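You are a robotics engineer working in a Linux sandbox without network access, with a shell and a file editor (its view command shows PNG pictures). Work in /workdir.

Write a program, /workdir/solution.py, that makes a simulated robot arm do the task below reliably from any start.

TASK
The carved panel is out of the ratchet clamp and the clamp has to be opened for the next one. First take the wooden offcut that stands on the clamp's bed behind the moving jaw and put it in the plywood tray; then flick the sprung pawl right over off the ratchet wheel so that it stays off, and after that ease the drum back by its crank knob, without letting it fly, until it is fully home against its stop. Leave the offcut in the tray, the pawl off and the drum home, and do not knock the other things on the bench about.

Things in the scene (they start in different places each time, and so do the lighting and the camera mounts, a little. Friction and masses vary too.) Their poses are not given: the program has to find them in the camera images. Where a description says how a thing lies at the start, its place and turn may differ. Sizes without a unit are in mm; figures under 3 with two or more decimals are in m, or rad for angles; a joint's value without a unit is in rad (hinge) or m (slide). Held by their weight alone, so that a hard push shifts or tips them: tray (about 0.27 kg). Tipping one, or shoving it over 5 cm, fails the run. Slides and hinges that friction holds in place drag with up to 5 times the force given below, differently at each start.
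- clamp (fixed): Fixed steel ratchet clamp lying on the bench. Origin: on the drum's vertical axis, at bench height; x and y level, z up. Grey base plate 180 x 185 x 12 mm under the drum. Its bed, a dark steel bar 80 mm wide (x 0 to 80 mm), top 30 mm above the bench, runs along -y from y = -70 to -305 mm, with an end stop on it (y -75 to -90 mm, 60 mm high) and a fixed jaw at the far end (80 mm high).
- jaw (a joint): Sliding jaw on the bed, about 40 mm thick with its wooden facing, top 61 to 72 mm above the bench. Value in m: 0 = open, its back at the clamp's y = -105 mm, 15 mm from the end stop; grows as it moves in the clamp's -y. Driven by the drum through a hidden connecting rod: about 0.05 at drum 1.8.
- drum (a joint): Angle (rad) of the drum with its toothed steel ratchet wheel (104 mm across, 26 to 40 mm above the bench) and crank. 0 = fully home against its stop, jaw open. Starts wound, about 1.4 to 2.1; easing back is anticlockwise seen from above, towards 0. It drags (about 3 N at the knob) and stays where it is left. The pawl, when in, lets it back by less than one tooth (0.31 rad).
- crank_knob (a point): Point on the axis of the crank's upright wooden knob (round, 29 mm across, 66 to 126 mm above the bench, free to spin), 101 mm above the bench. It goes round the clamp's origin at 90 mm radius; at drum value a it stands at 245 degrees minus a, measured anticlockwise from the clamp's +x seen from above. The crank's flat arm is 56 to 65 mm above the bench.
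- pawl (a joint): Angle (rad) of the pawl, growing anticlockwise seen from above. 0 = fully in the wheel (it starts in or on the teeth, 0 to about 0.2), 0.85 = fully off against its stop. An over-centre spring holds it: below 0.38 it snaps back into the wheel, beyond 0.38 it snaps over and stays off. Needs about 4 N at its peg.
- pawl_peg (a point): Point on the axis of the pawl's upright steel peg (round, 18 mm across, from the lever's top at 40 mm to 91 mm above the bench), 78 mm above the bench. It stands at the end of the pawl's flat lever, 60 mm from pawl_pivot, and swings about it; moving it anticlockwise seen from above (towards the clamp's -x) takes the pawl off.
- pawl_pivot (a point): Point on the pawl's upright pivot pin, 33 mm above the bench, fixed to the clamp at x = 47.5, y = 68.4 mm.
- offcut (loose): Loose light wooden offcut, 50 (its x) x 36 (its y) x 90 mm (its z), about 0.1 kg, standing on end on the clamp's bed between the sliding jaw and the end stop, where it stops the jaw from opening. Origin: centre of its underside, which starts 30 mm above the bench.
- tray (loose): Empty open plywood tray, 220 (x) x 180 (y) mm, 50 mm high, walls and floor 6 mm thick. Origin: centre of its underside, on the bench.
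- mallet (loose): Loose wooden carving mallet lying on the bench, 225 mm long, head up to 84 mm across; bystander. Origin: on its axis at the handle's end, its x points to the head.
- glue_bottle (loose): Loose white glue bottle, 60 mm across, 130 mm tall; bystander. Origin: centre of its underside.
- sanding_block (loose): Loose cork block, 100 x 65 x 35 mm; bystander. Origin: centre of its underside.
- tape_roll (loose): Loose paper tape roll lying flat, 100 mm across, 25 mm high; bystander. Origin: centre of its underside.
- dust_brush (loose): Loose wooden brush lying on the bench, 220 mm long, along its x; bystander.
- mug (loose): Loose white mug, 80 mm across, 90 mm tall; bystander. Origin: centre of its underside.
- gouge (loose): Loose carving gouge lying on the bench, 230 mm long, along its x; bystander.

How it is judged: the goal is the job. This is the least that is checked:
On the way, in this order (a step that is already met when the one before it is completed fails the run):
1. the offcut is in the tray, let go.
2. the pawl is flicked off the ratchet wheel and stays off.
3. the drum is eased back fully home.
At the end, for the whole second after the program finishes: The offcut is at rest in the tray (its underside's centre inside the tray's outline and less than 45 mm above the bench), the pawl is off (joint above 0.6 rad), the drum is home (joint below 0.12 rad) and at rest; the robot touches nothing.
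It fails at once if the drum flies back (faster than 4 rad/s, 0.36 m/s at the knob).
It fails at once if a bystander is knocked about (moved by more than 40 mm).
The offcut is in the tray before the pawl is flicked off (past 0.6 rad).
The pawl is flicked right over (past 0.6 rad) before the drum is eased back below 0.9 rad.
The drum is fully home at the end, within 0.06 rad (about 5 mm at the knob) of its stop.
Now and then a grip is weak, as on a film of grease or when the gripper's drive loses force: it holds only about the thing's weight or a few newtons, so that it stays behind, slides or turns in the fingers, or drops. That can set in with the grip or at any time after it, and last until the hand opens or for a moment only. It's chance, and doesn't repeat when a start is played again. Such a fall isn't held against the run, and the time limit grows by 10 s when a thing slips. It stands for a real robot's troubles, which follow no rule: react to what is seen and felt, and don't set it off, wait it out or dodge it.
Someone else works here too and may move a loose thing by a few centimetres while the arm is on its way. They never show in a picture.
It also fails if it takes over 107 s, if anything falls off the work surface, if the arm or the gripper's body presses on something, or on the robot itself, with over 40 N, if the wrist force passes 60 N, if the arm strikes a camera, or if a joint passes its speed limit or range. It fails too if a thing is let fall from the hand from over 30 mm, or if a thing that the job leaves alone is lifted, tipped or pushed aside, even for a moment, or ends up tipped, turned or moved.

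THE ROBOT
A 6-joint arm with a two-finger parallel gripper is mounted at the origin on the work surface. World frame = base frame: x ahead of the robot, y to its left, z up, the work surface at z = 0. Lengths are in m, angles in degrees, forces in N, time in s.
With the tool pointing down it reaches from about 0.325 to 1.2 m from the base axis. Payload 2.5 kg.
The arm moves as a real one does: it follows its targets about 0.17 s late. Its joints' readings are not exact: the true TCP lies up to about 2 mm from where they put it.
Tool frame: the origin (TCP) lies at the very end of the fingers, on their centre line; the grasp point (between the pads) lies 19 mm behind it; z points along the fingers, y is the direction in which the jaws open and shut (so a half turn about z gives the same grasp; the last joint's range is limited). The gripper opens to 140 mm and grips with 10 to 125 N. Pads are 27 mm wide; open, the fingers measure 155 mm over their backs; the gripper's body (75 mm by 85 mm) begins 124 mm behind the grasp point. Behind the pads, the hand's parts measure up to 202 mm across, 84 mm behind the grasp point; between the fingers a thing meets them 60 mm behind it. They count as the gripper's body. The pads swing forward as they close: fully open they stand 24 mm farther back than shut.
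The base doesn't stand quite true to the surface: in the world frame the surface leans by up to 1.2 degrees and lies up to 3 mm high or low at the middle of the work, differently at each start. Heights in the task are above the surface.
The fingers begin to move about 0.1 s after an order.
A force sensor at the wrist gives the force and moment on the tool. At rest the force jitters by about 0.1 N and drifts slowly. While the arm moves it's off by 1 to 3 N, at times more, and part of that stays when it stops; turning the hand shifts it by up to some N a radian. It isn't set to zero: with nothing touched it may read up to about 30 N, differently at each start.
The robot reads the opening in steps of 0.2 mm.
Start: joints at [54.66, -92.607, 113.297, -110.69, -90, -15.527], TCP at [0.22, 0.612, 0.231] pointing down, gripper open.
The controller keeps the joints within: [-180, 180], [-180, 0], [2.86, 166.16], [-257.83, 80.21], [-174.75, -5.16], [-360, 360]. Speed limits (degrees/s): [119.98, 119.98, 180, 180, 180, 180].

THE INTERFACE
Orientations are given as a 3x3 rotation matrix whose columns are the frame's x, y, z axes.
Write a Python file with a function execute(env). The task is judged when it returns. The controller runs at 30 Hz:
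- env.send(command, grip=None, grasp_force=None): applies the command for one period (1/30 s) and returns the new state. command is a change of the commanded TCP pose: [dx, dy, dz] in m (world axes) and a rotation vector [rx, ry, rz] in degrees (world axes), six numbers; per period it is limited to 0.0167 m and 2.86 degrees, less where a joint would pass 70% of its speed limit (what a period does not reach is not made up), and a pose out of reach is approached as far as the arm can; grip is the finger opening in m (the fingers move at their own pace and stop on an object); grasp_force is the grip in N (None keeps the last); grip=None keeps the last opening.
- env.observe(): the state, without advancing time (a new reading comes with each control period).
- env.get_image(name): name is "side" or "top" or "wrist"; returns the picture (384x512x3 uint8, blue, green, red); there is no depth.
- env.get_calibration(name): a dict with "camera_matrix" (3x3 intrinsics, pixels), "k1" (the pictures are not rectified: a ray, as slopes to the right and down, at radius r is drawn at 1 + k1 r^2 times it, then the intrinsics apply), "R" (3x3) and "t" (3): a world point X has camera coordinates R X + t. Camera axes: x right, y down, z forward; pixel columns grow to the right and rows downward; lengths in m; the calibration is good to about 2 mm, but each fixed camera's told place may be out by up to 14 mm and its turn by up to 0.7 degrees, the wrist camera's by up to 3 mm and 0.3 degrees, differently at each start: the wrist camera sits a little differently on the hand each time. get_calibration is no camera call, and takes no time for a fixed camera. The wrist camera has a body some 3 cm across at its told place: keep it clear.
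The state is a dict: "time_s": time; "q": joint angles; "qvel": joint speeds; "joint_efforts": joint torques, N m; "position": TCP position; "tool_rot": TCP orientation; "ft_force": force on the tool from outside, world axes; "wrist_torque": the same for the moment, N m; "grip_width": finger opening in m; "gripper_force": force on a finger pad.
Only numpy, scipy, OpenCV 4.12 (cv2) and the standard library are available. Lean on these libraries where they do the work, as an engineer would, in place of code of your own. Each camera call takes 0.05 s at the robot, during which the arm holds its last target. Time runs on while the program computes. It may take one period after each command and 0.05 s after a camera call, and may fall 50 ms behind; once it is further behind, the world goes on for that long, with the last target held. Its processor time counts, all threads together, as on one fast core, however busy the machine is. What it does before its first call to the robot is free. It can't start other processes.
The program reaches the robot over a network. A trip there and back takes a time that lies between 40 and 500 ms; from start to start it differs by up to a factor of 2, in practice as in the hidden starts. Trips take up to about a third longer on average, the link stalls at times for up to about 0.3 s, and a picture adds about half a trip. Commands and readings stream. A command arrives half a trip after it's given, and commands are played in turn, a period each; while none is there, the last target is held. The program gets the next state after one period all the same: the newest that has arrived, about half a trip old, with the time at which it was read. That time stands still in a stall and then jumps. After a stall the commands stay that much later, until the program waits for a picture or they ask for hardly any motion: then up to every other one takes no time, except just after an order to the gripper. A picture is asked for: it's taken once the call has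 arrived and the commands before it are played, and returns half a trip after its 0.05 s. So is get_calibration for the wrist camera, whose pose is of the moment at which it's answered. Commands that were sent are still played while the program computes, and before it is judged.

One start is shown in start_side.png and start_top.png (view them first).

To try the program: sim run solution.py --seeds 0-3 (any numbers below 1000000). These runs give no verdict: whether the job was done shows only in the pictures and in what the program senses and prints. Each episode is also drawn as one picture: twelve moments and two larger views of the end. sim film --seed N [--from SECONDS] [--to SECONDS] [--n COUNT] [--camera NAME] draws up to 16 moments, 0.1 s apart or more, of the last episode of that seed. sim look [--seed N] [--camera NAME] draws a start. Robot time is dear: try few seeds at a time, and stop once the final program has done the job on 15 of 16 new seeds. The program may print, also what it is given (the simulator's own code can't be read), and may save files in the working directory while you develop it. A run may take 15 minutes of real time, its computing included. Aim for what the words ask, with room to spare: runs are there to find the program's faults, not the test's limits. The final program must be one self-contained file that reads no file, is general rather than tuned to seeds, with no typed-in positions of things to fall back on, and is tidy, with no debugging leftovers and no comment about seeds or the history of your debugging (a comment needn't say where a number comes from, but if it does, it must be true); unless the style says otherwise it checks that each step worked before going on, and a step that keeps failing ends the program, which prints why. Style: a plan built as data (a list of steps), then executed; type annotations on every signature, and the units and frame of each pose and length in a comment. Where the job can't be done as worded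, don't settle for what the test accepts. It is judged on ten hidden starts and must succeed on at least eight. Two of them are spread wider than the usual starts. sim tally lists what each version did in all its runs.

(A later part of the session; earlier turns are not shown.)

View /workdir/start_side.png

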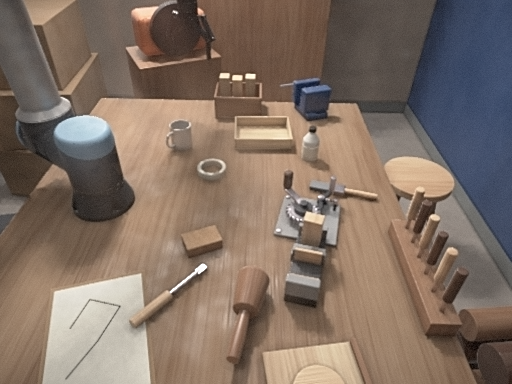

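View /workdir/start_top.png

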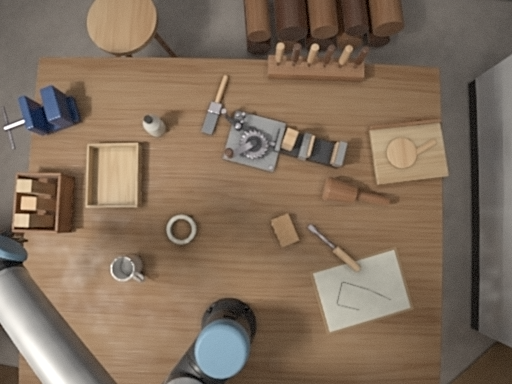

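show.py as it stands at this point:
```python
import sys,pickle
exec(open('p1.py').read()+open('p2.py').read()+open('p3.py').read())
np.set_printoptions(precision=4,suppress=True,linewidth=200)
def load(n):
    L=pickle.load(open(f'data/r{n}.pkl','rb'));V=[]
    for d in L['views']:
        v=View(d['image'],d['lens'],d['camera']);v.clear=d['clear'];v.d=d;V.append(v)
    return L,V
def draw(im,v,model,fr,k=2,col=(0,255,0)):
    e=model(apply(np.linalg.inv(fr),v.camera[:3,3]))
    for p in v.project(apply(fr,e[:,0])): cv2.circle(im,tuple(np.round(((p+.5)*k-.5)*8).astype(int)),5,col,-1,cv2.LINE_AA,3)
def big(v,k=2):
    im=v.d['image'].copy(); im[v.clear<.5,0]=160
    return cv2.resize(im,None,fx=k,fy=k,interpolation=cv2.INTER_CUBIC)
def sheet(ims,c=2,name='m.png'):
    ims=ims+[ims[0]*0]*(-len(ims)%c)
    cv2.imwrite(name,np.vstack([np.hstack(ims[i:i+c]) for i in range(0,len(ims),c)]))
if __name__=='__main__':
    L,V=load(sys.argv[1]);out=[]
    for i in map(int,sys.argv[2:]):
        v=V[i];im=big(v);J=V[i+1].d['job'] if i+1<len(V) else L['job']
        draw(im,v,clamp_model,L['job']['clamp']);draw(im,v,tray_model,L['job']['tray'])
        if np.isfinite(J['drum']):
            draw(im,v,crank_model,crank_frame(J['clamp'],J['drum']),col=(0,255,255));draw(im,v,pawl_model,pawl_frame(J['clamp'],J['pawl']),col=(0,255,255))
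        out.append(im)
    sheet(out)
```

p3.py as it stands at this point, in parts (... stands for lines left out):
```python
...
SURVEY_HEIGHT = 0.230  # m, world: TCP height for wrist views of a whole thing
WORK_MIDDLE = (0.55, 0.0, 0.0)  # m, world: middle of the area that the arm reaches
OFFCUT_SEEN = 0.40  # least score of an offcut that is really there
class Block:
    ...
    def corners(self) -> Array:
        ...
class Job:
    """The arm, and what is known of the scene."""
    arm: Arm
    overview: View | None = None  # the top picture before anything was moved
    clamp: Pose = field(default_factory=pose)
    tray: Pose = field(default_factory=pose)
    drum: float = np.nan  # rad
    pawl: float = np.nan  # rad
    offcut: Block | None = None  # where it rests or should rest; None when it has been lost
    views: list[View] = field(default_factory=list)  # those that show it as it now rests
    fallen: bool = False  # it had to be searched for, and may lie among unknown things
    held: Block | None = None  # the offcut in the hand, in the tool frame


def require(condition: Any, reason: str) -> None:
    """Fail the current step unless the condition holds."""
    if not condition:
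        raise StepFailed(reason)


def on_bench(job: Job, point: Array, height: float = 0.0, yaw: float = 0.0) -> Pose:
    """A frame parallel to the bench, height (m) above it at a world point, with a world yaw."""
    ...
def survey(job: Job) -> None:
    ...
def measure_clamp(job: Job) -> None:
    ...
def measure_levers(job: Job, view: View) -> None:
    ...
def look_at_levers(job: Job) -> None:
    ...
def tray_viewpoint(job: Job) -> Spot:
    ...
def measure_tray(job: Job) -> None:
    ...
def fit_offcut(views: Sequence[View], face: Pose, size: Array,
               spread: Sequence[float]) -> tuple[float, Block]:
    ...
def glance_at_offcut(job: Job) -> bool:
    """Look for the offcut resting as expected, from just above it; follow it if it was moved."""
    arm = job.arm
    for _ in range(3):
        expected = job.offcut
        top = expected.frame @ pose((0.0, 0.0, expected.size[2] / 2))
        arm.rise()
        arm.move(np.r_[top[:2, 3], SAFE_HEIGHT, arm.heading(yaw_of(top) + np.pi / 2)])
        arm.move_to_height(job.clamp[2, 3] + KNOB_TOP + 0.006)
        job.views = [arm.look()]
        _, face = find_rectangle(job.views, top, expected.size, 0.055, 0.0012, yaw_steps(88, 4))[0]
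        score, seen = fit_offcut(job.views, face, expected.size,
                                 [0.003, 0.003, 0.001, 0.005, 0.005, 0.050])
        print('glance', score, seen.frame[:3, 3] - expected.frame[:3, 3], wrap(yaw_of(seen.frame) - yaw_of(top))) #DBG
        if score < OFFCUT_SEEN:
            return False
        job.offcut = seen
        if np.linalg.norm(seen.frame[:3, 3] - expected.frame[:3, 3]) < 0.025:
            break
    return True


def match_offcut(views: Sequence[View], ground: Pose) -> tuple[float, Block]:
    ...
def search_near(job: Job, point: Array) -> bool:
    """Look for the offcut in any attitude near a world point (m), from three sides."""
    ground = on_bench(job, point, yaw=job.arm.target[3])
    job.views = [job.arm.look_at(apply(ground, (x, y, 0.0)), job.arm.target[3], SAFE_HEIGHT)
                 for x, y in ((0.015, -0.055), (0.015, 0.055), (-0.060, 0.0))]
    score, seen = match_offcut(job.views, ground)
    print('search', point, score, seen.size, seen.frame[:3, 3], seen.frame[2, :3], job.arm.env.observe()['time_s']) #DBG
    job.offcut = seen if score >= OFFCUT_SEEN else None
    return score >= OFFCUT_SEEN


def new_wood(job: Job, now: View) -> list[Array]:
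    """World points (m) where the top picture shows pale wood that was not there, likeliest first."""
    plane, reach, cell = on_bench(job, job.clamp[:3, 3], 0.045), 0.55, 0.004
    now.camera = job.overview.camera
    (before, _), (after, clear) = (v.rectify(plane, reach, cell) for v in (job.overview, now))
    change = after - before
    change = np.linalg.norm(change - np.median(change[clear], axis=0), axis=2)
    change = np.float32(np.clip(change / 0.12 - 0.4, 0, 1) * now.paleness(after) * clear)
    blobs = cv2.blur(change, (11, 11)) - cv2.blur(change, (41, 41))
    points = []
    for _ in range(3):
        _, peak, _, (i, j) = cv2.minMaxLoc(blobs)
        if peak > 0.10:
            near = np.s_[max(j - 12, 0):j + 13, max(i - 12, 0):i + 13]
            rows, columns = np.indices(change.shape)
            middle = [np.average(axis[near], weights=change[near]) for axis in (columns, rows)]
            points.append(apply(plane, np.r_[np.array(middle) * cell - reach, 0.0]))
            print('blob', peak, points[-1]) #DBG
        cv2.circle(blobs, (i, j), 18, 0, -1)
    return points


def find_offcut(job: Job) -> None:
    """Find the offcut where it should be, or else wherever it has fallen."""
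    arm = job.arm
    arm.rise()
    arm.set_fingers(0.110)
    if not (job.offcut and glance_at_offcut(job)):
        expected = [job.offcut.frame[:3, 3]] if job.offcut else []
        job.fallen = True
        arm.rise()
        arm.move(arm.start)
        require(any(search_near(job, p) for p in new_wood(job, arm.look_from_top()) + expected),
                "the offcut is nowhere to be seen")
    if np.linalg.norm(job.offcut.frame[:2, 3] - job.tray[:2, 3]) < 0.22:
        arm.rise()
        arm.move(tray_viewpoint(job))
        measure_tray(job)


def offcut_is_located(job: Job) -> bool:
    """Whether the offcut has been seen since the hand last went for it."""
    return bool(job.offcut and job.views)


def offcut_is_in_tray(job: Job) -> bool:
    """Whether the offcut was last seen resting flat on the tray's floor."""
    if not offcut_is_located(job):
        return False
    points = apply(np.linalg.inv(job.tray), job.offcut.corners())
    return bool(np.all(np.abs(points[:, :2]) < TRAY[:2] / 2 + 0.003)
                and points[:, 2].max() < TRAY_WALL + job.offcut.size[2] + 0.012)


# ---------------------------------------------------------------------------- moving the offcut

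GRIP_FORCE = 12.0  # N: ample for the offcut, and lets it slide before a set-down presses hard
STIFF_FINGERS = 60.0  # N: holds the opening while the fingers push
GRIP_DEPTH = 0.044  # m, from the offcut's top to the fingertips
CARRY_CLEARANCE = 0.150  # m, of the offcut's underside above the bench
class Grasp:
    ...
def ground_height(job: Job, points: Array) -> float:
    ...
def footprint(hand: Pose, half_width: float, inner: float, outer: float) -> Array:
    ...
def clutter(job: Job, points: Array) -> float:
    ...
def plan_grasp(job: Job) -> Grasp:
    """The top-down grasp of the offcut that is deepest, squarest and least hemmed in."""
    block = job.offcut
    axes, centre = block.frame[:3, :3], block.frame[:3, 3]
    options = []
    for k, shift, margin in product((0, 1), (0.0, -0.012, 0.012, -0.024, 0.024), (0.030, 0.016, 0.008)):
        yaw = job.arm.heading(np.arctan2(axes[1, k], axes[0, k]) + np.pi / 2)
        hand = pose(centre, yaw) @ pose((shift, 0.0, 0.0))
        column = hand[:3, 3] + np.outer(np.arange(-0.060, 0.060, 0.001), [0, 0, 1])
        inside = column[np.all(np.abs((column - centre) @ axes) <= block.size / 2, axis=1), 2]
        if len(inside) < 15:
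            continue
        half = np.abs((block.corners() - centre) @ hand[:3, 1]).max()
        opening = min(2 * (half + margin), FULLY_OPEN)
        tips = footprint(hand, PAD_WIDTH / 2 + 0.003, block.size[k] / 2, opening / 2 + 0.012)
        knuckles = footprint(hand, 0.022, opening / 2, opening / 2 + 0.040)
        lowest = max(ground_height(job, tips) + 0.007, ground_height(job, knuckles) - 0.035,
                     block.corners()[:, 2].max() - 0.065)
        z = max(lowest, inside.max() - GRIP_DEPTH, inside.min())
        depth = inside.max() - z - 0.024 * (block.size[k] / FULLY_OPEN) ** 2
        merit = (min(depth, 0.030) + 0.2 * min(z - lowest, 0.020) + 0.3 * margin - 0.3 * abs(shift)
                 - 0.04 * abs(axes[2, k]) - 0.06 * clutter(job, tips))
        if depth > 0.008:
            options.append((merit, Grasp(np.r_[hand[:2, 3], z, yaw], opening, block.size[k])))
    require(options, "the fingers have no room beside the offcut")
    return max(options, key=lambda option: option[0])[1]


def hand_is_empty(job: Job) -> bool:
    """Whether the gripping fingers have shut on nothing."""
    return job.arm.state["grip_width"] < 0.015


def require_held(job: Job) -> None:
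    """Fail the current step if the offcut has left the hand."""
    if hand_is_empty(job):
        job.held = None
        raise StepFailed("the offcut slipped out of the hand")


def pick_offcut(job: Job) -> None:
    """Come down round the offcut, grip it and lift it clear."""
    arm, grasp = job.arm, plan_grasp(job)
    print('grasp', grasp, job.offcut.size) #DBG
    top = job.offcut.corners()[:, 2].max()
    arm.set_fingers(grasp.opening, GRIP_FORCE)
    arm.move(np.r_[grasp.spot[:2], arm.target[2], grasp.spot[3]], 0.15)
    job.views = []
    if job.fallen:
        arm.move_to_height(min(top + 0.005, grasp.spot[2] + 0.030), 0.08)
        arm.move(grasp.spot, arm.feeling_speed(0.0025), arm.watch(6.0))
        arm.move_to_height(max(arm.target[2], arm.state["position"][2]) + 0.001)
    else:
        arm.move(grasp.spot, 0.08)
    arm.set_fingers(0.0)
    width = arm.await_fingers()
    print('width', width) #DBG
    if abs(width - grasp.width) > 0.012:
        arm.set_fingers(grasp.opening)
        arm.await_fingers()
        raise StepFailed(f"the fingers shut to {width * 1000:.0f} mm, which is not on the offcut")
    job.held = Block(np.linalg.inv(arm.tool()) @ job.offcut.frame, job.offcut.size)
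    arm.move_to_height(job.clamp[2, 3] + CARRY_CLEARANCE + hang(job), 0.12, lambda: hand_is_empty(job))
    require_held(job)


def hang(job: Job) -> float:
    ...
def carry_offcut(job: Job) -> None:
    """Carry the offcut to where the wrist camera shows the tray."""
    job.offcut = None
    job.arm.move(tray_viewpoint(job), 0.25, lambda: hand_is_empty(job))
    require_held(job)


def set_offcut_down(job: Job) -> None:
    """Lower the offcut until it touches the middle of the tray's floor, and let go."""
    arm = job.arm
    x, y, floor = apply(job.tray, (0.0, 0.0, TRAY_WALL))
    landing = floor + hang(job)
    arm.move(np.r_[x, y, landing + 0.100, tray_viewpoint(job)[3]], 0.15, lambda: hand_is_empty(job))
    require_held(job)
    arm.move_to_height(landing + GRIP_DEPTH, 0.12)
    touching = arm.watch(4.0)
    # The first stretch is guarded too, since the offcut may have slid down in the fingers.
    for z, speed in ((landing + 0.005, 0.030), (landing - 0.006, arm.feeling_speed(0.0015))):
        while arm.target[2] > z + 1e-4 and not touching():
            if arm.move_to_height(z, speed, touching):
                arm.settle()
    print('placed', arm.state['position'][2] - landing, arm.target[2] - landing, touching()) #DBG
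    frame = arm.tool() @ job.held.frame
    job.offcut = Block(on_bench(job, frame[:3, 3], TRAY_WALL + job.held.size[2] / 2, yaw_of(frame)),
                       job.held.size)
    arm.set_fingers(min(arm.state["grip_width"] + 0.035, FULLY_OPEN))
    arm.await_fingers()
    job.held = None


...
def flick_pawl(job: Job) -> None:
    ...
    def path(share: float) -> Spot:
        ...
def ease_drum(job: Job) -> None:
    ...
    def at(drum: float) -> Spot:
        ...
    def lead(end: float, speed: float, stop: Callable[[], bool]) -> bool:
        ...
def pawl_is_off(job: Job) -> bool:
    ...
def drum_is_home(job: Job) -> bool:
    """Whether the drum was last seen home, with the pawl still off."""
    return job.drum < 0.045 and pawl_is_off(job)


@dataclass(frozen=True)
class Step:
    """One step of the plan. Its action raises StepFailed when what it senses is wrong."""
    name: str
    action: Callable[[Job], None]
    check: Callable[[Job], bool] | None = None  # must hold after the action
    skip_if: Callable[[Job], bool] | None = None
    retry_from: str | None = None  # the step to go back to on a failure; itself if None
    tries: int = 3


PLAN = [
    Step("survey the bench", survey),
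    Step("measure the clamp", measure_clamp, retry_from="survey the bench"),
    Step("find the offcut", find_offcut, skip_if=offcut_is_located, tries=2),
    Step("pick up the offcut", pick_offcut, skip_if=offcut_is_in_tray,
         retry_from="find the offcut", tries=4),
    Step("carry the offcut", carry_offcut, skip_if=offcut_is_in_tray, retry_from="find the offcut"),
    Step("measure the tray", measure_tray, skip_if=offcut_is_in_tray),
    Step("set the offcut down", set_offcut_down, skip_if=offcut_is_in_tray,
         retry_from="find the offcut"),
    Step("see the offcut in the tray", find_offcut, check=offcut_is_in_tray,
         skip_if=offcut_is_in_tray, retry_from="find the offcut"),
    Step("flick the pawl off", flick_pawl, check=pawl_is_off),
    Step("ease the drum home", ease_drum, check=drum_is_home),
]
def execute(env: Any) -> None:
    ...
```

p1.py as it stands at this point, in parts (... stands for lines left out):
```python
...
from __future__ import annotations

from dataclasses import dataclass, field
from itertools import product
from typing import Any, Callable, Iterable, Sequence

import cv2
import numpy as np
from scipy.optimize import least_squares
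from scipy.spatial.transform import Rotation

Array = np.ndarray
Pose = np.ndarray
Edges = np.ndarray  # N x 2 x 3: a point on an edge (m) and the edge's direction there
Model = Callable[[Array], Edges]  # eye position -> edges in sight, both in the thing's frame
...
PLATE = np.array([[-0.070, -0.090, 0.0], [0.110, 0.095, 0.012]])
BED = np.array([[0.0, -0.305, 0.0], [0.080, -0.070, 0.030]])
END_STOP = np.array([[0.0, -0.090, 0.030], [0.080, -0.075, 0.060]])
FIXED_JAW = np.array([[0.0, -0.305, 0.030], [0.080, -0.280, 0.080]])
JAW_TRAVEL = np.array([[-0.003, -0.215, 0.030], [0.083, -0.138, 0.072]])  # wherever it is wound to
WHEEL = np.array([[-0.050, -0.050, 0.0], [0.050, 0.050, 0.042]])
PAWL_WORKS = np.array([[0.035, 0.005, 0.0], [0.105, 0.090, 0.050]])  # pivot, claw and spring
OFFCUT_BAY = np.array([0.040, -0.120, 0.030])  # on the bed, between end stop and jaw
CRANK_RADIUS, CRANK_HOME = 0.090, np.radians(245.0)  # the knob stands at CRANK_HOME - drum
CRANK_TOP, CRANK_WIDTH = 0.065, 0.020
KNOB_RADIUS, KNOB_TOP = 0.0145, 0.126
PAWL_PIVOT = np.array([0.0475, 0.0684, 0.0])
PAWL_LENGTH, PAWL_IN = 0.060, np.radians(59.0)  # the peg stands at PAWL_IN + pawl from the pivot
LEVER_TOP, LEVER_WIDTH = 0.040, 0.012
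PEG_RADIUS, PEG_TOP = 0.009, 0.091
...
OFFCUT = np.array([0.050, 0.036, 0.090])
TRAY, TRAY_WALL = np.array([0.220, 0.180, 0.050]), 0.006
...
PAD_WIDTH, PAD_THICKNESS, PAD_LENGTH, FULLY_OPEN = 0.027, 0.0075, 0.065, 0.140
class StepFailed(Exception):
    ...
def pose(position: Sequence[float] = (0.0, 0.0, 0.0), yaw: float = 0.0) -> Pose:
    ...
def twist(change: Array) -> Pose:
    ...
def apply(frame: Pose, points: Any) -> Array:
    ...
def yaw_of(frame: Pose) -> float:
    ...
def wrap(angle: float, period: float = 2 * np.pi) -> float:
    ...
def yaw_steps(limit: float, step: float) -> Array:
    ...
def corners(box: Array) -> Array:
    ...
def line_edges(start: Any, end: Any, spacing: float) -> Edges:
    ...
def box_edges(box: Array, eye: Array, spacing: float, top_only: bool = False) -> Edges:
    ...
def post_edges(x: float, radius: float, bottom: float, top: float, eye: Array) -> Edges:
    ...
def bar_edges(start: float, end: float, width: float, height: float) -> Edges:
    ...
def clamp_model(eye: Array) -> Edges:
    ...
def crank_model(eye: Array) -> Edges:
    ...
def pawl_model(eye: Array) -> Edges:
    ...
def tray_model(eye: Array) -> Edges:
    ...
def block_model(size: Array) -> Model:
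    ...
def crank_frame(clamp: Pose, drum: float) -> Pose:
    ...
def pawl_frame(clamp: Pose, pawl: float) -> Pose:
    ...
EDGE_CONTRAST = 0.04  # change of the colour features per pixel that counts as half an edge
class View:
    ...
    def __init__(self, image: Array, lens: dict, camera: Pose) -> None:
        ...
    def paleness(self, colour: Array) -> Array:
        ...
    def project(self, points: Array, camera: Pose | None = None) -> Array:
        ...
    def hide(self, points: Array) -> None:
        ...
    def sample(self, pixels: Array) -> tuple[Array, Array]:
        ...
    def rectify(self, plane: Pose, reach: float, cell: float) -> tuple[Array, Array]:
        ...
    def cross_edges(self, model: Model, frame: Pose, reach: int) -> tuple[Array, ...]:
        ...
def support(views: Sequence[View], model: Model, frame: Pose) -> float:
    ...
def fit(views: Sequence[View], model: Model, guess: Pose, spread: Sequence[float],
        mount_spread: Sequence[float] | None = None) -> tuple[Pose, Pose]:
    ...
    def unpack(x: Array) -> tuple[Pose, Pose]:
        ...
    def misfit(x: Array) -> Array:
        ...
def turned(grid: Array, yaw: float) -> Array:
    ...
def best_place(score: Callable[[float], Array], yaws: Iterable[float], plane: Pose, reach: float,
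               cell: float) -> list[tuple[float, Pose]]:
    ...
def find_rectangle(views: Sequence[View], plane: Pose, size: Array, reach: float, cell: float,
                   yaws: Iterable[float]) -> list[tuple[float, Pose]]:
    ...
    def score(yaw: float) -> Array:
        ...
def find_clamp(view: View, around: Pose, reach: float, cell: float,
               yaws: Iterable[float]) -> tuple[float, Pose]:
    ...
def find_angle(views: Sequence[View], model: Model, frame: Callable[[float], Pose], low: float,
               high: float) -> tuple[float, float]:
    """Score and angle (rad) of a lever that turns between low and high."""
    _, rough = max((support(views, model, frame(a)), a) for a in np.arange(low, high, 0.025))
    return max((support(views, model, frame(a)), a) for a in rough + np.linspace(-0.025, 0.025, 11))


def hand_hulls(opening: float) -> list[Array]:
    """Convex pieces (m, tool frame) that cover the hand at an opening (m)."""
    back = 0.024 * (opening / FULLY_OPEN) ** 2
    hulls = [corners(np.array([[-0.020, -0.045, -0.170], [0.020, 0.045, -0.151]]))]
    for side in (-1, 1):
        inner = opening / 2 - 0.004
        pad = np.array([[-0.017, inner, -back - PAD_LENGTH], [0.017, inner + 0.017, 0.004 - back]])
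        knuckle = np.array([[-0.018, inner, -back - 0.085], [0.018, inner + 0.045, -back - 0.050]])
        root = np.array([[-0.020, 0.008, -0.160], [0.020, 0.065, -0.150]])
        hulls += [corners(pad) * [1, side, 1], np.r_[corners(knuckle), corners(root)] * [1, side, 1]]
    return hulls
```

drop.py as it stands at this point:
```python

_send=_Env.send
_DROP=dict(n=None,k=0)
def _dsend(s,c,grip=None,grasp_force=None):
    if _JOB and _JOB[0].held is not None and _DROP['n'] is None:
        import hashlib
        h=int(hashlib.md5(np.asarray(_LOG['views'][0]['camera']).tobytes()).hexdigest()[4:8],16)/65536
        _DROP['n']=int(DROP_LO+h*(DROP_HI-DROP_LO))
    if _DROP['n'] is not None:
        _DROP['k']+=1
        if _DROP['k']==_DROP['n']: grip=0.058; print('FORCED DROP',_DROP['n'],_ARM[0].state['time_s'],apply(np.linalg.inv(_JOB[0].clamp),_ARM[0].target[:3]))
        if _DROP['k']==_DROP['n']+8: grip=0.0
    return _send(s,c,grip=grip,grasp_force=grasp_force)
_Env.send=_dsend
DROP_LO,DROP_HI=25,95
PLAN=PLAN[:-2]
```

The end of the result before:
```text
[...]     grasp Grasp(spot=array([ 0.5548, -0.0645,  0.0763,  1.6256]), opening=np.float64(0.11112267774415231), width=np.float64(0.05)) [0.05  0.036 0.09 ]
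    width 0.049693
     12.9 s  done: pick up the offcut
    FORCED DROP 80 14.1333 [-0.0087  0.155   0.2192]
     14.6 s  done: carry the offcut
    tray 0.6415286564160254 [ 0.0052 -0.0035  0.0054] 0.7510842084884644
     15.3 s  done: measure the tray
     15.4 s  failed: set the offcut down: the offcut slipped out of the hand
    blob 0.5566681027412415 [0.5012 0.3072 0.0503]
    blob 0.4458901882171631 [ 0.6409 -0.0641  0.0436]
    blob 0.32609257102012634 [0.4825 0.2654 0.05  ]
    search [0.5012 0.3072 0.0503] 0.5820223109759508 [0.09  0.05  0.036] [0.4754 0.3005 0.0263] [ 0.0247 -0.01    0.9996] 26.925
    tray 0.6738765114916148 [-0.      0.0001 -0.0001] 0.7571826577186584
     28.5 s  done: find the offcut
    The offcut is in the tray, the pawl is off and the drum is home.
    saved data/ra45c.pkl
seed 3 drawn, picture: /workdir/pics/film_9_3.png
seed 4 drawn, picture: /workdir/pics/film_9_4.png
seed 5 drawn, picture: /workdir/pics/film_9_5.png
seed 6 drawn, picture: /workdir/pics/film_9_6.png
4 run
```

```bash
cd /workdir; cat > t2.py <<'E'
from show import *
import time
def srch(n,i):
    L,V=load(n);vs=V[i:i+3]
    class J: clamp=L['job']['clamp']
    s=[v.d['state'] for v in vs]; T=np.eye(4);T[:3,:3]=s[0]['tool_rot'];yaw=yaw_of(T)
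    p=(s[0]['position']+s[1]['position'])/2+0.035*T[:3,0]
    t=time.process_time();sc,b=match_offcut(vs,on_bench(J,p,yaw=yaw))
    print(n,i,round(sc,3),b.size,b.frame[:3,3],b.frame[2,:3],round(time.process_time()-t,1))
    im=big(vs[2]);draw(im,vs[2],block_model(b.size),b.frame);return im[:600]
if __name__=='__main__':
    sheet([srch(*a) for a in (('de0f',5),('41cf',5),('41cf',8),('2776',5),('a45c',6))]+[big(load('2776')[1][11])[:600]])
E
python3 t2.py
```

View /workdir/m.png

```text
de0f 5 0.711 [0.09  0.05  0.036] [ 0.4426 -0.2247  0.0147] [-0.0252  0.0051  0.9997] 0.5
41cf 5 0.196 [0.09  0.05  0.036] [ 0.7522 -0.1457  0.0175] [-0.0049  0.6562  0.7546] 2.8
41cf 8 0.653 [0.09  0.036 0.05 ] [0.518  0.2049 0.0231] [-0.0078  0.0123  0.9999] 0.4
2776 5 0.684 [0.09  0.036 0.05 ] [0.5602 0.2259 0.0367] [-0.1169  0.5572  0.8221] 3.0
a45c 6 0.582 [0.09  0.05  0.036] [0.4754 0.3005 0.0263] [ 0.0238 -0.009   0.9997] 2.9
```

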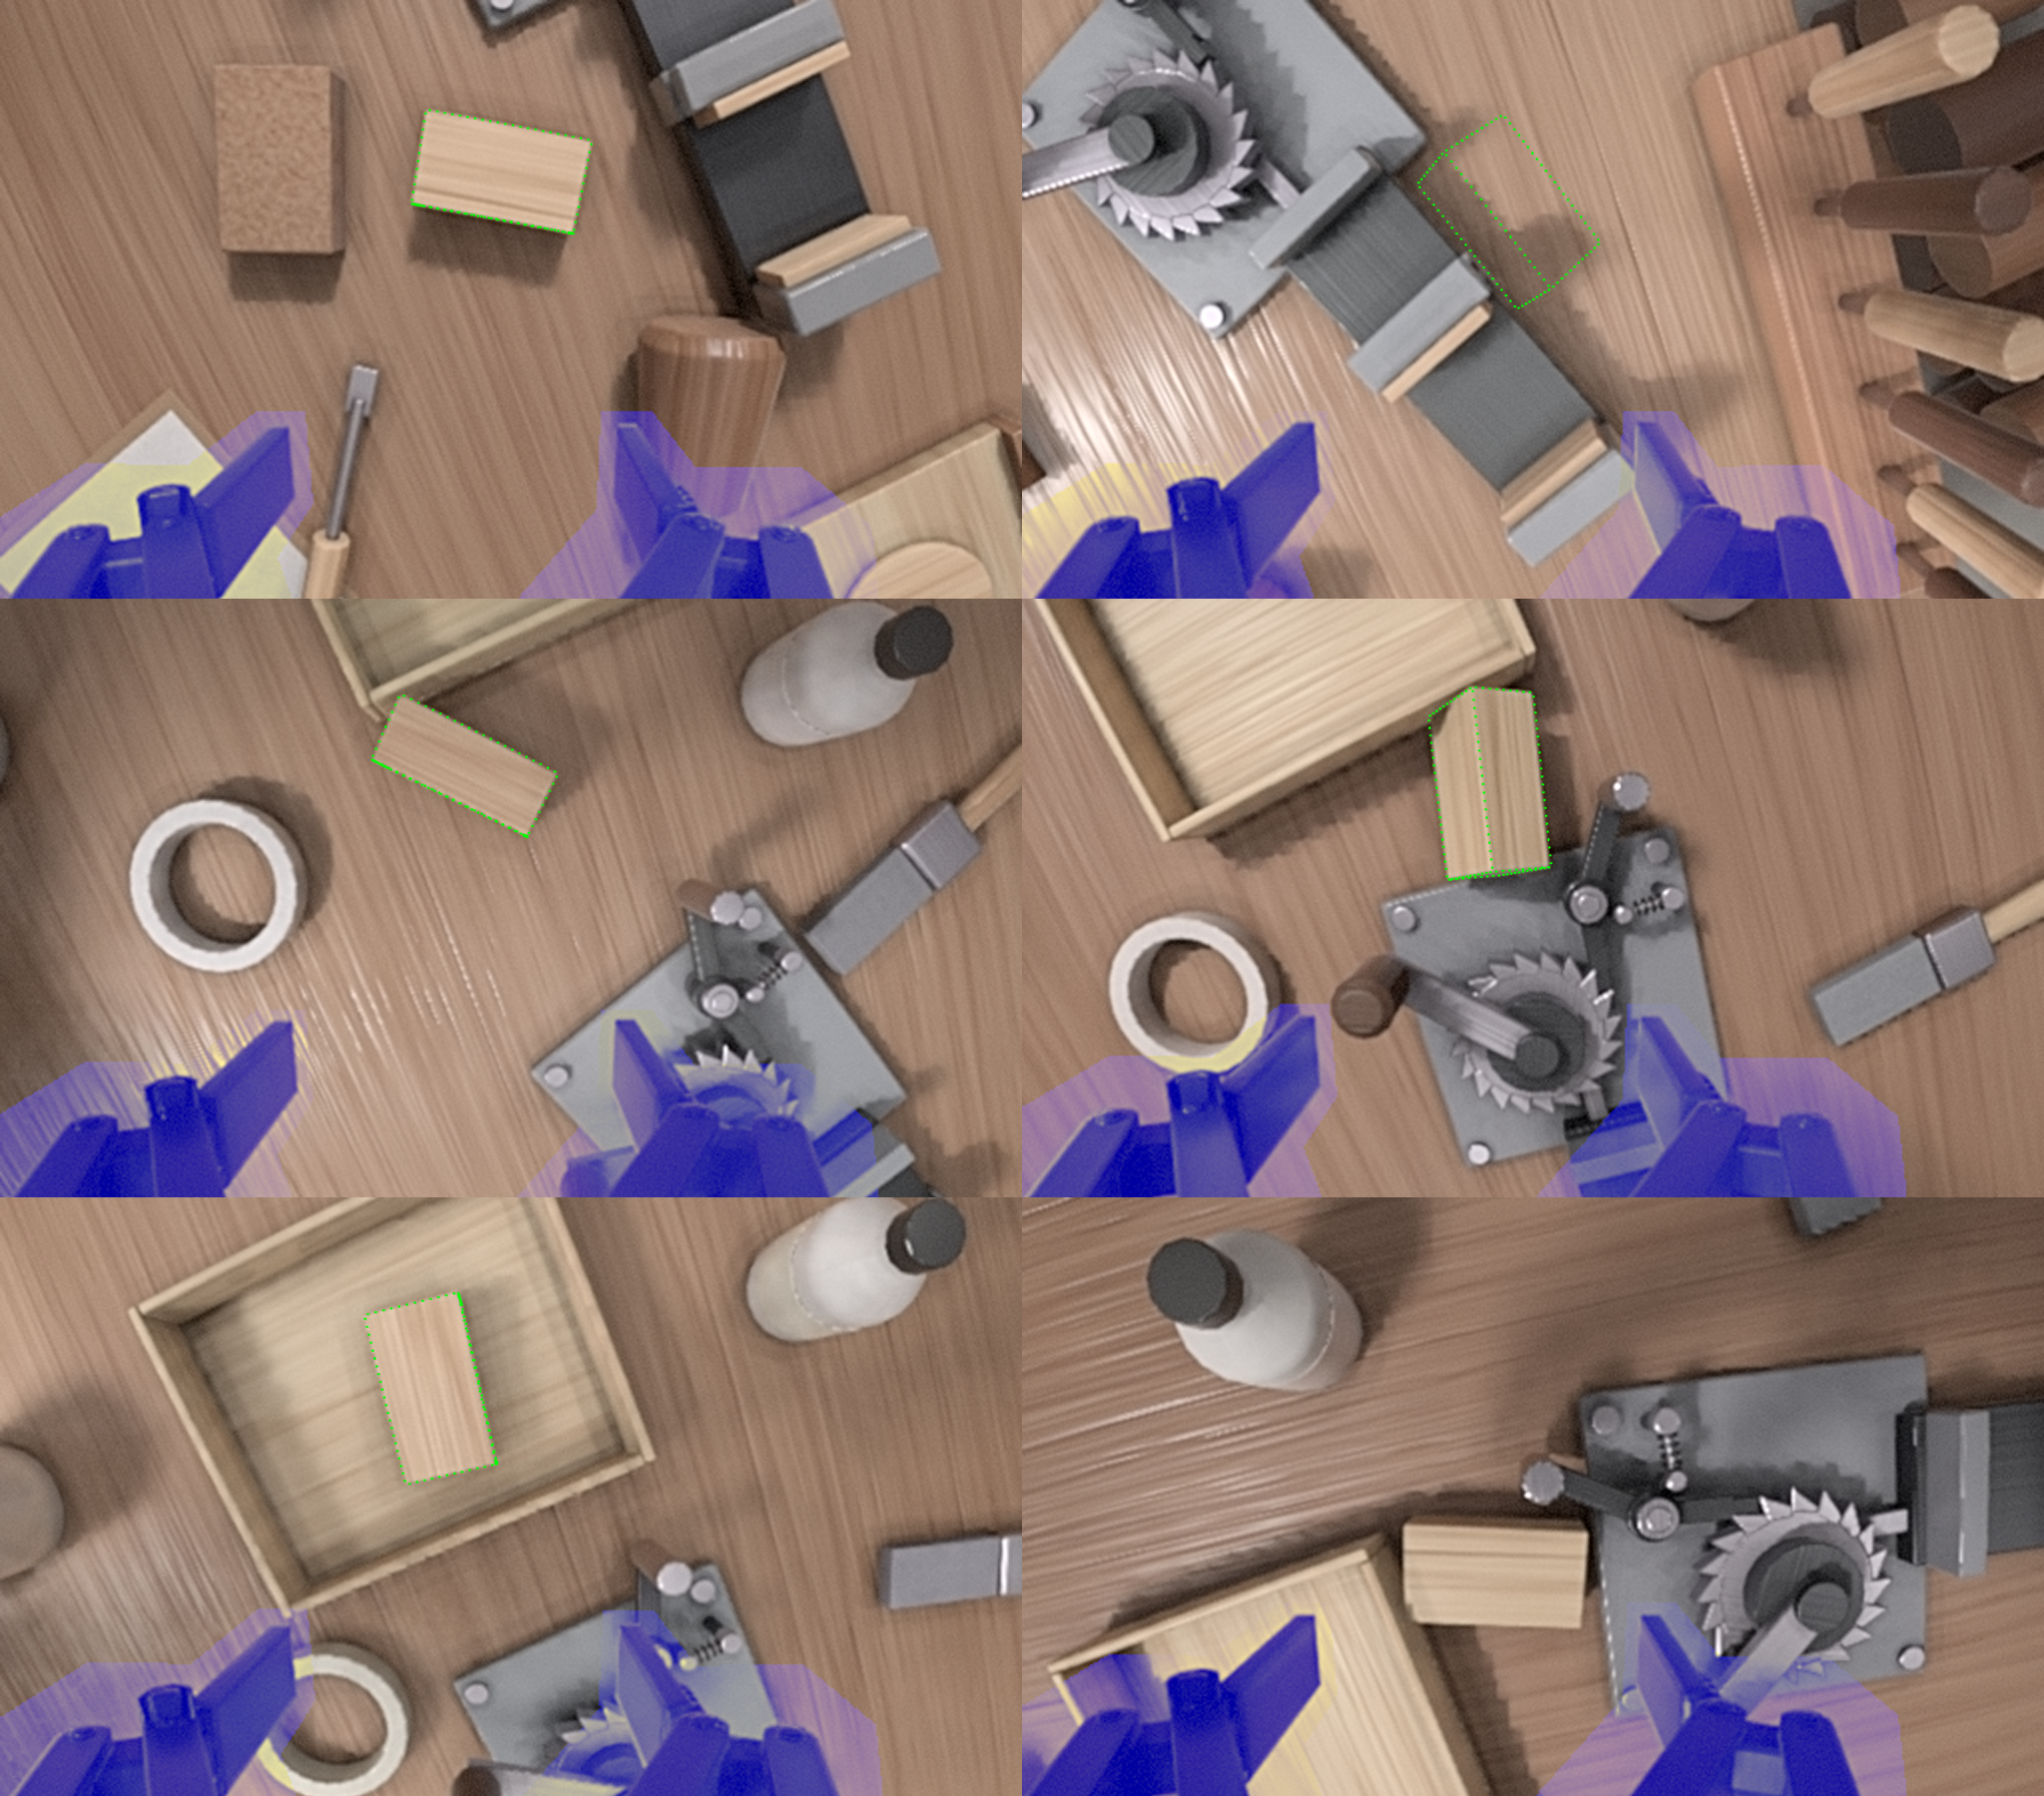

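```bash
cd /workdir; python3 - <<'E'
def rep(s,a,b):
    assert s.count(a)==1,a
    return s.replace(a,b)
def between(s,a,b,new):
    i=s.index(a);j=s.index(b,i);return s[:i]+new+s[j:]
s=open('p3.py').read()
s=between(s,"    offcut: Block | None = None  # where it rests","\n\ndef require",'''    offcut: Block | None = None  # where it was last seen or put
    views: list[View] = field(default_factory=list)  # those that show it as it now rests
    held: Block | None = None  # the offcut in the hand, in the tool frame
    upset: bool = False  # it slipped or was fumbled, and may lie any way up
    strayed: bool = False  # it was lost far from where it was last seen
    missed: list[Spot] = field(default_factory=list)  # grasps that did not get hold of it
''')
s=rep(s,"arm.heading(yaw_of(top) + np.pi / 2)])","arm.heading(yaw_of(top), np.pi / 2)])")
s=rep(s,'''    job.views = [job.arm.look_at(apply(ground, (x, y, 0.0)), job.arm.target[3], SAFE_HEIGHT)
                 for x, y in ((0.015, -0.055), (0.015, 0.055), (-0.060, 0.0))]
    score, seen = match_offcut(job.views, ground)
''','''    views = [job.arm.look_at(apply(ground, (x, y, 0.0)), job.arm.target[3], SAFE_HEIGHT)
             for x, y in ((0.015, -0.055), (0.015, 0.055), (-0.060, 0.0))]
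    score, seen = match_offcut(views, ground)
''')
s=rep(s,'''    job.offcut = seen if score >= OFFCUT_SEEN else None
''','''    if score >= OFFCUT_SEEN:
        job.offcut, job.views = seen, views
''')
s=rep(s,'''        job.views = [arm.look()]
        _, face = find_rectangle(job.views,''','''        views = [arm.look()]
        _, face = find_rectangle(views,''')
s=rep(s,"fit_offcut(job.views, face, expected.size,\n                                 [","fit_offcut(views, face, expected.size, [")
s=rep(s,'''        if np.linalg.norm(seen.frame[:3, 3] - expected.frame[:3, 3]) < 0.025:
            break
    return True''','''        if np.linalg.norm(seen.frame[:3, 3] - expected.frame[:3, 3]) < 0.025:
            job.views = views
            return True
    return False''')
s=between(s,"def new_wood","def offcut_is_located",'''def new_wood(job: Job, now: View) -> list[Array]:
    """World points (m) where the top picture shows a new piece of pale wood, likeliest first."""
    plane, reach, cell = on_bench(job, job.clamp[:3, 3], 0.045), 0.60, 0.004
    now.camera = job.overview.camera
    (before, _), (after, clear) = (v.rectify(plane, reach, cell) for v in (job.overview, now))
    change = after - before
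    change = np.linalg.norm(change - np.median(change[clear], axis=0), axis=2)
    # A shadow that has gone is a change too, but it leaves a patch like its surroundings.
    coarse = median_filter(after[::4, ::4], size=(9, 9, 1))
    standing_out = np.linalg.norm(after - cv2.resize(coarse, after.shape[1::-1]), axis=2)
    new = np.clip(np.minimum(change, 1.5 * standing_out) / 0.12 - 0.4, 0, 1)
    new = np.float32(new * now.paleness(after) * clear)
    blobs = cv2.blur(new, (11, 11)) - cv2.blur(new, (41, 41))
    points = []
    for _ in range(3):
        _, peak, _, spot = cv2.minMaxLoc(blobs)
        if peak > 0.10:
            near = cv2.circle(np.zeros_like(new), spot, 14, 1, -1)
            row, column = center_of_mass(new * near)
            points.append(apply(plane, (column * cell - reach, row * cell - reach, 0.0)))
            print('blob', peak, points[-1]) #DBG
        cv2.circle(blobs, spot, 18, 0, -1)
    return points


def search_bench(job: Job) -> bool:
    """Search wherever the top picture has changed, with the arm parked as it was for the first."""
    job.arm.rise()
    job.arm.move(job.arm.start)
    return any(search_near(job, point) for point in new_wood(job, job.arm.look_from_top()))


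def find_offcut(job: Job) -> None:
    """Find the offcut where it should be, or else wherever it has fallen."""
    arm, last_seen = job.arm, job.offcut.frame[:3, 3]
    arm.rise()
    arm.set_fingers(0.110)
    if job.strayed:
        found = search_bench(job) or search_near(job, last_seen)
    else:
        found = ((not job.upset and glance_at_offcut(job))
                 or search_near(job, last_seen) or search_bench(job))
    require(found, "the offcut is nowhere to be seen")
    job.strayed = False
    if np.linalg.norm(job.offcut.frame[:2, 3] - job.tray[:2, 3]) < 0.22:
        arm.rise()
        arm.move(tray_viewpoint(job))
        measure_tray(job)


''')
s=rep(s,"bool(job.offcut and job.views)","bool(job.views)")
s=between(s,"        tips = footprint(","    require(options",'''        # Pads, knuckles and links: their footprints, and how high (m) above the tips they begin.
        tips = footprint(hand, PAD_WIDTH / 2 + 0.003, block.size[k] / 2, opening / 2 + 0.010)
        parts = ((tips, -0.007), (footprint(hand, 0.021, opening / 2, opening / 2 + 0.035), 0.055),
                 (footprint(hand, 0.022, 0.0, 0.090), 0.095))
        lowest = max(ground_height(job, points) - above for points, above in parts)
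        z = max(lowest, inside.max() - GRIP_DEPTH, inside.min(), block.corners()[:, 2].max() - 0.065)
        spot = np.r_[hand[:2, 3], z, yaw]
        depth = inside.max() - z - swing_back(block.size[k])
        tried = any(np.linalg.norm(spot[:3] - s[:3]) < 0.008 and abs(wrap(yaw - s[3], np.pi)) < 0.3
                    for s in job.missed)
        merit = (min(depth, 0.030) + 0.2 * min(z - lowest, 0.020) + 0.15 * (opening - 2 * half)
                 - 0.3 * abs(shift) - 0.04 * abs(axes[2, k]) - 0.06 * clutter(job, tips)
                 - 0.1 * max(block.size[k] - 0.050, 0.0) - 0.02 * tried)
        if depth > 0.008:
            options.append((merit, Grasp(spot, opening, block.size[k])))
''')
s=rep(s,'''        job.held = None
        raise''','''        job.held = None
        job.strayed = bool(np.linalg.norm(job.arm.target[:2] - job.offcut.frame[:2, 3]) > 0.04)
        raise''')
s=between(s,"    top = job.offcut.corners()[:, 2].max()\n    arm.set_fingers(grasp","    arm.set_fingers(0.0)",'''    job.views, job.upset = [], True
    arm.set_fingers(grasp.opening, GRIP_FORCE)
    arm.move(np.r_[grasp.spot[:2], arm.target[2], grasp.spot[3]], 0.20)
    low_things = on_bench(job, grasp.spot[:3], 0.036)[2, 3]  # m, world: tops of flat bystanders
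    arm.move_to_height(max(grasp.spot[2], low_things), 0.10)
    if grasp.spot[2] < low_things and arm.move(grasp.spot, arm.feeling_speed(0.002), arm.watch(6.0)):
        arm.move_to_height(arm.state["position"][2] + 0.004)
''')
s=rep(s,'''        arm.set_fingers(grasp.opening)
''','''        job.missed.append(grasp.spot)
        arm.set_fingers(grasp.opening)
''')
s=rep(s,"    job.offcut = None\n    job.arm.move(tray","    job.arm.move(tray")
s=between(s,"    # The first stretch is guarded","        while arm.target",'''    # Down to where the fingertips near the floor or the offcut's top nears the palm, the way is
    # guarded both above and below the landing, as the offcut may have slid or turned in the fingers.
    lowest = max(floor + 0.004, landing - 0.072 - job.held.corners()[:, 2].min())
    for z, speed in ((landing + 0.004, 0.030),
                     (max(landing - 0.006, lowest), arm.feeling_speed(0.0015)), (lowest, 0.012)):
''')
s=rep(s,'''    arm.await_fingers()
    job.held = None
''','''    arm.await_fingers()
    job.held, job.upset = None, False
''')
s=rep(s,'''    Step("flick the pawl off", flick_pawl, check=pawl_is_off),''','''    Step("read the pawl and the drum", look_at_levers),
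    Step("flick the pawl off", flick_pawl, check=pawl_is_off, skip_if=pawl_is_off),''')
open('p3.py','w').write(s)
s=open('p1.py').read()
s=rep(s,"from scipy.optimize","from scipy.ndimage import center_of_mass, median_filter\nfrom scipy.optimize")
s=rep(s,"back = 0.024 * (opening / FULLY_OPEN) ** 2","back = swing_back(opening)")
s=rep(s,"def hand_hulls",'''def swing_back(opening: float) -> float:
    """About how far (m) the fingertips stand behind the TCP at an opening (m)."""
    return 0.024 * (opening / FULLY_OPEN) ** 2


def hand_hulls''')
open('p1.py','w').write(s)
E
cat > t3.py <<'E'
from show import *
for n in ('de0f','41cf','2776','a45c'):
    L,V=load(n);tops=[v for v in V if v.camera[2,3]>1]
    class J: clamp=L['job']['clamp'];overview=tops[0]
    print(n);new_wood(J,tops[1])
E
python3 t3.py; sed -i 's/PLAN=PLAN\[:-2\]/PLAN=PLAN[:-3]/' drop.py; cat p1.py p2.py p3.py hooks.py > dev.py; sim run dev.py --seeds 7-12 | grep -v "done: \(survey\|measure\|carry\|find\|read\)"
```

```text
de0f
blob 0.7144291400909424 [ 0.4334 -0.2322  0.0387]
blob 0.2253742218017578 [ 0.4773 -0.238   0.0392]
blob 0.14231066405773163 [ 0.6187 -0.1734  0.042 ]
41cf
blob 0.6189486980438232 [0.5171 0.2017 0.0422]
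2776
blob 0.7261878848075867 [0.5581 0.2192 0.0441]
blob 0.4593837857246399 [0.5636 0.4293 0.0479]
blob 0.4124305248260498 [0.5025 0.43   0.048 ]
a45c
blob 0.4473295211791992 [0.4988 0.2913 0.0501]
blob 0.17451444268226624 [0.4829 0.254  0.0498]
seed 7: ran (55.06 s, 1.11 s of it while the program computed)
  peaks (forces smoothed over 0.04 s; joint_speed as a share of its limit): {'wrist_N': 21.89, 'joint_speed': 0.39}
  printed:
    levers 0.6755160093307495 0.18999999999999992 0.7196884751319885 1.8499999999999994
    glance 0.6942142889857221 [-0.0053  0.006   0.001 ] -0.08925164844344913
    grasp Grasp(spot=array([0.5973, 0.0387, 0.0783, 1.5564]), opening=np.float64(0.11049604447696518), width=np.float64(0.05)) [0.05  0.036 0.09 ]
    width 0.049693
     12.8 s  done: pick up the offcut
    tray 0.6341775151851166 [ 0.0037 -0.0021  0.0087] 0.7788918614387512
    placed -0.001586654189650899 -0.002599999999999998 True
     23.6 s  done: set the offcut down
    glance 0.5585737735769096 [ 0.0002 -0.0003 -0.0009] 0.019976315594081306
    tray 0.6938719782128934 [-0.     -0.0001 -0.0001] 0.7960893511772156
     28.6 s  done: see the offcut in the tray
    levers 0.6915889978408813 0.1799999999999999 0.7131655812263489 1.8499999999999994
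    levers 0.6954096555709839 0.8549999999999998 0.7144367694854736 1.8499999999999994
     38.5 s  done: flick the pawl off
    drum False True -0.030145413870246607 0.18563131530866578
    levers 0.770016610622406 0.8549999999999998 0.7394164204597473 -0.005000000000000029
     53.6 s  done: ease the drum home
    The offcut is in the tray, the pawl is off and the drum is home.
    saved data/r32e2.pkl
seed 8: ran (60.92 s, 1.12 s of it while the program computed)
  peaks (forces smoothed over 0.04 s; joint_speed as a share of its limit): {'wrist_N': 32.13, 'joint_speed': 0.34}; upsets: ['tray was moved 16 mm at 18.0 s']
  printed:
    levers 0.7253935933113098 0.07999999999999996 0.7742459774017334 1.6349999999999996
    glance 0.7207222127777158 [0.002  0.0068 0.0005] -0.03022847018400876
    grasp Grasp(spot=array([0.6107, 0.017 , 0.0743, 3.1663]), opening=np.float64(0.09683579184219032), width=np.float64(0.036)) [0.05  0.036 0.09 ]
    width 0.035724
     14.1 s  done: pick up the offcut
    tray 0.6040800225112092 [-0.0059 -0.0068 -0.0006] 0.766936719417572
    placed -0.002095750210601356 -0.002963190184049079 True
     25.2 s  done: set the offcut down
    glance 0.5394216626819599 [ 0.0012 -0.0002 -0.0006] 0.008519933689269621
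    tray 0.671765672975646 [0.009  0.0128 0.    ] 0.7374365925788879
     33.2 s  done: see the offcut in the tray
    levers 0.728641927242279 0.06999999999999995 0.7880387902259827 1.6499999999999995
    levers 0.7419201135635376 0.8549999999999998 0.7824257612228394 1.6499999999999995
     43.0 s  done: flick the pawl off
    drum False True -0.05281472684085564 0.1605000551993335
    levers 0.7379686236381531 0.8449999999999998 0.6908989548683167 -0.01000000000000003
     59.5 s  done: ease the drum home
    The offcut is in the tray, the pawl is off and the drum is home.
    saved data/rf559.pkl
seed 9: ran (54.6 s, 1.14 s of it while the program computed)
  peaks (forces smoothed over 0.04 s; joint_speed as a share of its limit): {'wrist_N': 28.97, 'joint_speed': 0.42}; upsets: ['tray was moved 22 mm at 15.8 s']
  printed:
    levers 0.6544901728630066 0.06999999999999995 0.6840252876281738 1.9499999999999993
    glance 0.6939930740687447 [0.004  0.0052 0.0006] -0.06433411015278612
    grasp Grasp(spot=array([ 0.5002, -0.158 ,  0.0732,  1.2564]), opening=np.float64(0.11048339397579784), width=np.float64(0.05)) [0.05  0.036 0.09 ]
    width 0.049693
     12.4 s  done: pick up the offcut
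    tray 0.5947758316387901 [-0.0052 -0.0036 -0.0048] 0.7380291223526001
    placed -0.0004340234871355181 -0.0014081632653061282 True
     22.3 s  done: set the offcut down
    glance 0.4675007638895967 [ 0.0009 -0.0003 -0.0001] 0.010733270616632762
    tray 0.6785664056651962 [-0.0191 -0.0112  0.0005] 0.7262926697731018
     27.1 s  done: see the offcut in the tray
    levers 0.6507980227470398 0.05499999999999996 0.6593164801597595 1.9499999999999993
    levers 0.6988480091094971 0.8449999999999998 0.667716383934021 1.9599999999999993
     37.2 s  done: flick the pawl off
    drum False True -0.05891999999999964 0.11555364124266665
    levers 0.6784847974777222 0.8399999999999997 0.7278262376785278 -0.020000000000000025
     53.1 s  done: ease the drum home
    The offcut is in the tray, the pawl is off and the drum is home.
    saved data/r9831.pkl
seed 10: ran (56.03 s, 1.09 s of it while the program computed)
  peaks (forces smoothed over 0.04 s; joint_speed as a share of its limit): {'wrist_N': 23.96, 'joint_speed': 0.42}
  printed:
    levers 0.7150141596794128 0.08999999999999994 0.6882810592651367 1.6699999999999997
    glance 0.6618936685114495 [0.0032 0.0067 0.0008] 0.05044866089192368
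    grasp Grasp(spot=array([ 0.5913, -0.0569,  0.0712,  1.7344]), opening=np.float64(0.11066998023681887), width=np.float64(0.05)) [0.05  0.036 0.09 ]
    width 0.049922
     12.9 s  done: pick up the offcut
    tray 0.6264724267973245 [-0.0042 -0.0031  0.001 ] 0.7517505884170532
    placed -0.0014597195382945252 -0.002437125748502994 True
     23.6 s  done: set the offcut down
    glance 0.5882355391443045 [ 0.0003 -0.0005 -0.0011] 0.03296135565528724
    tray 0.6850117760914822 [ 0.     -0.0001  0.    ] 0.7622028589248657
     28.7 s  done: see the offcut in the tray
    levers 0.7043866515159607 0.07999999999999996 0.7417711019515991 1.6699999999999997
    levers 0.7314127087593079 0.8499999999999998 0.7387799620628357 1.6699999999999997
     39.0 s  done: flick the pawl off
    drum False True -0.0562643678160919 0.17486485637466717
    levers 0.7167549729347229 0.8249999999999998 0.7742952704429626 -0.025000000000000022
     54.6 s  done: ease the drum home
    The offcut is in the tray, the pawl is off and the drum is home.
    saved data/r46cd.pkl
seed 11: ran (58.3 s, 1.07 s of it while the program computed)
  peaks (forces smoothed over 0.04 s; joint_speed as a share of its limit): {'wrist_N': 32.29, 'joint_speed': 0.41}
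  printed:
    levers 0.7188650369644165 0.03499999999999996 0.7860001921653748 1.8799999999999994
    glance 0.6937532303912884 [-0.      0.0075  0.0002] -0.09448431511958377
    grasp Grasp(spot=array([ 0.4691, -0.1665,  0.0695,  1.0117]), opening=np.float64(0.11098860239080144), width=np.float64(0.05)) [0.05  0.036 0.09 ]
    width 0.049693
     13.3 s  done: pick up the offcut
    tray 0.6424700730067232 [-0.0026  0.0064 -0.007 ] 0.7401651740074158
    placed -0.0034295857250626408 -0.004454545454545454 True
     24.9 s  done: set the offcut down
    glance 0.5025256630403758 [ 0.0004  0.0007 -0.0007] 0.014846771994690755
    tray 0.6619618216131525 [-0.0001 -0.0002 -0.0002] 0.7590994238853455
     30.1 s  done: see the offcut in the tray
    levers 0.7128390073776245 0.03499999999999997 0.8148509860038757 1.8799999999999994
    levers 0.7316791415214539 0.8649999999999998 0.8075886368751526 1.8799999999999994
     41.2 s  done: flick the pawl off
    drum False True -0.04684149184149211 0.1685120862753344
    levers 0.7141826152801514 0.8599999999999998 0.7099234461784363 -0.01500000000000002
     56.8 s  done: ease the drum home
    The offcut is in the tray, the pawl is off and the drum is home.
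    saved data/reb15.pkl
seed 12: ran (51.74 s, 1.11 s of it while the program computed)
  peaks (forces smoothed over 0.04 s; joint_speed as a share of its limit): {'wrist_N': 21.68, 'joint_speed': 0.43}
  printed:
    levers 0.6856981515884399 0.05499999999999996 0.7476277351379395 1.5999999999999996
    glance 0.6284100945444824 [-0.0022  0.006  -0.0003] -0.09574851682644425
    grasp Grasp(spot=array([0.5489, 0.0268, 0.0755, 1.6129]), opening=np.float64(0.11055442674469314), width=np.float64(0.05)) [0.05  0.036 0.09 ]
    width 0.049693
     11.8 s  done: pick up the offcut
    tray 0.5921367214238995 [-0.0024 -0.0082 -0.0022] 0.7177660465240479
    placed -0.003510664504382144 -0.0044532374100719405 True
     22.2 s  done: set the offcut down
    glance 0.5715985905952288 [ 0.001   0.0005 -0.0011] 0.029241151775921015
    tray 0.6636996783283665 [-0.0001 -0.0001  0.    ] 0.7530092000961304
     26.9 s  done: see the offcut in the tray
    levers 0.6918132305145264 0.05499999999999996 0.773923397064209 1.6099999999999997
    levers 0.7345658540725708 0.8599999999999998 0.7775301337242126 1.6049999999999995
     36.5 s  done: flick the pawl off
    drum False True -0.035362116991643155 0.09940613665999917
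    levers 0.7263363003730774 0.8599999999999998 0.7788282632827759 -2.7755575615628914e-17
     50.3 s  done: ease the drum home
    The offcut is in the tray, the pawl is off and the drum is home.
    saved data/ra13d.pkl
seed 7 drawn, picture: /workdir/pics/film_15_7.png
seed 8 drawn, picture: /workdir/pics/film_15_8.png
seed 9 drawn, picture: /workdir/pics/film_15_9.png
seed 10 drawn, picture: /workdir/pics/film_15_10.png
seed 11 drawn, picture: /workdir/pics/film_15_11.png
seed 12 drawn, picture: /workdir/pics/film_15_12.png
6 run
```

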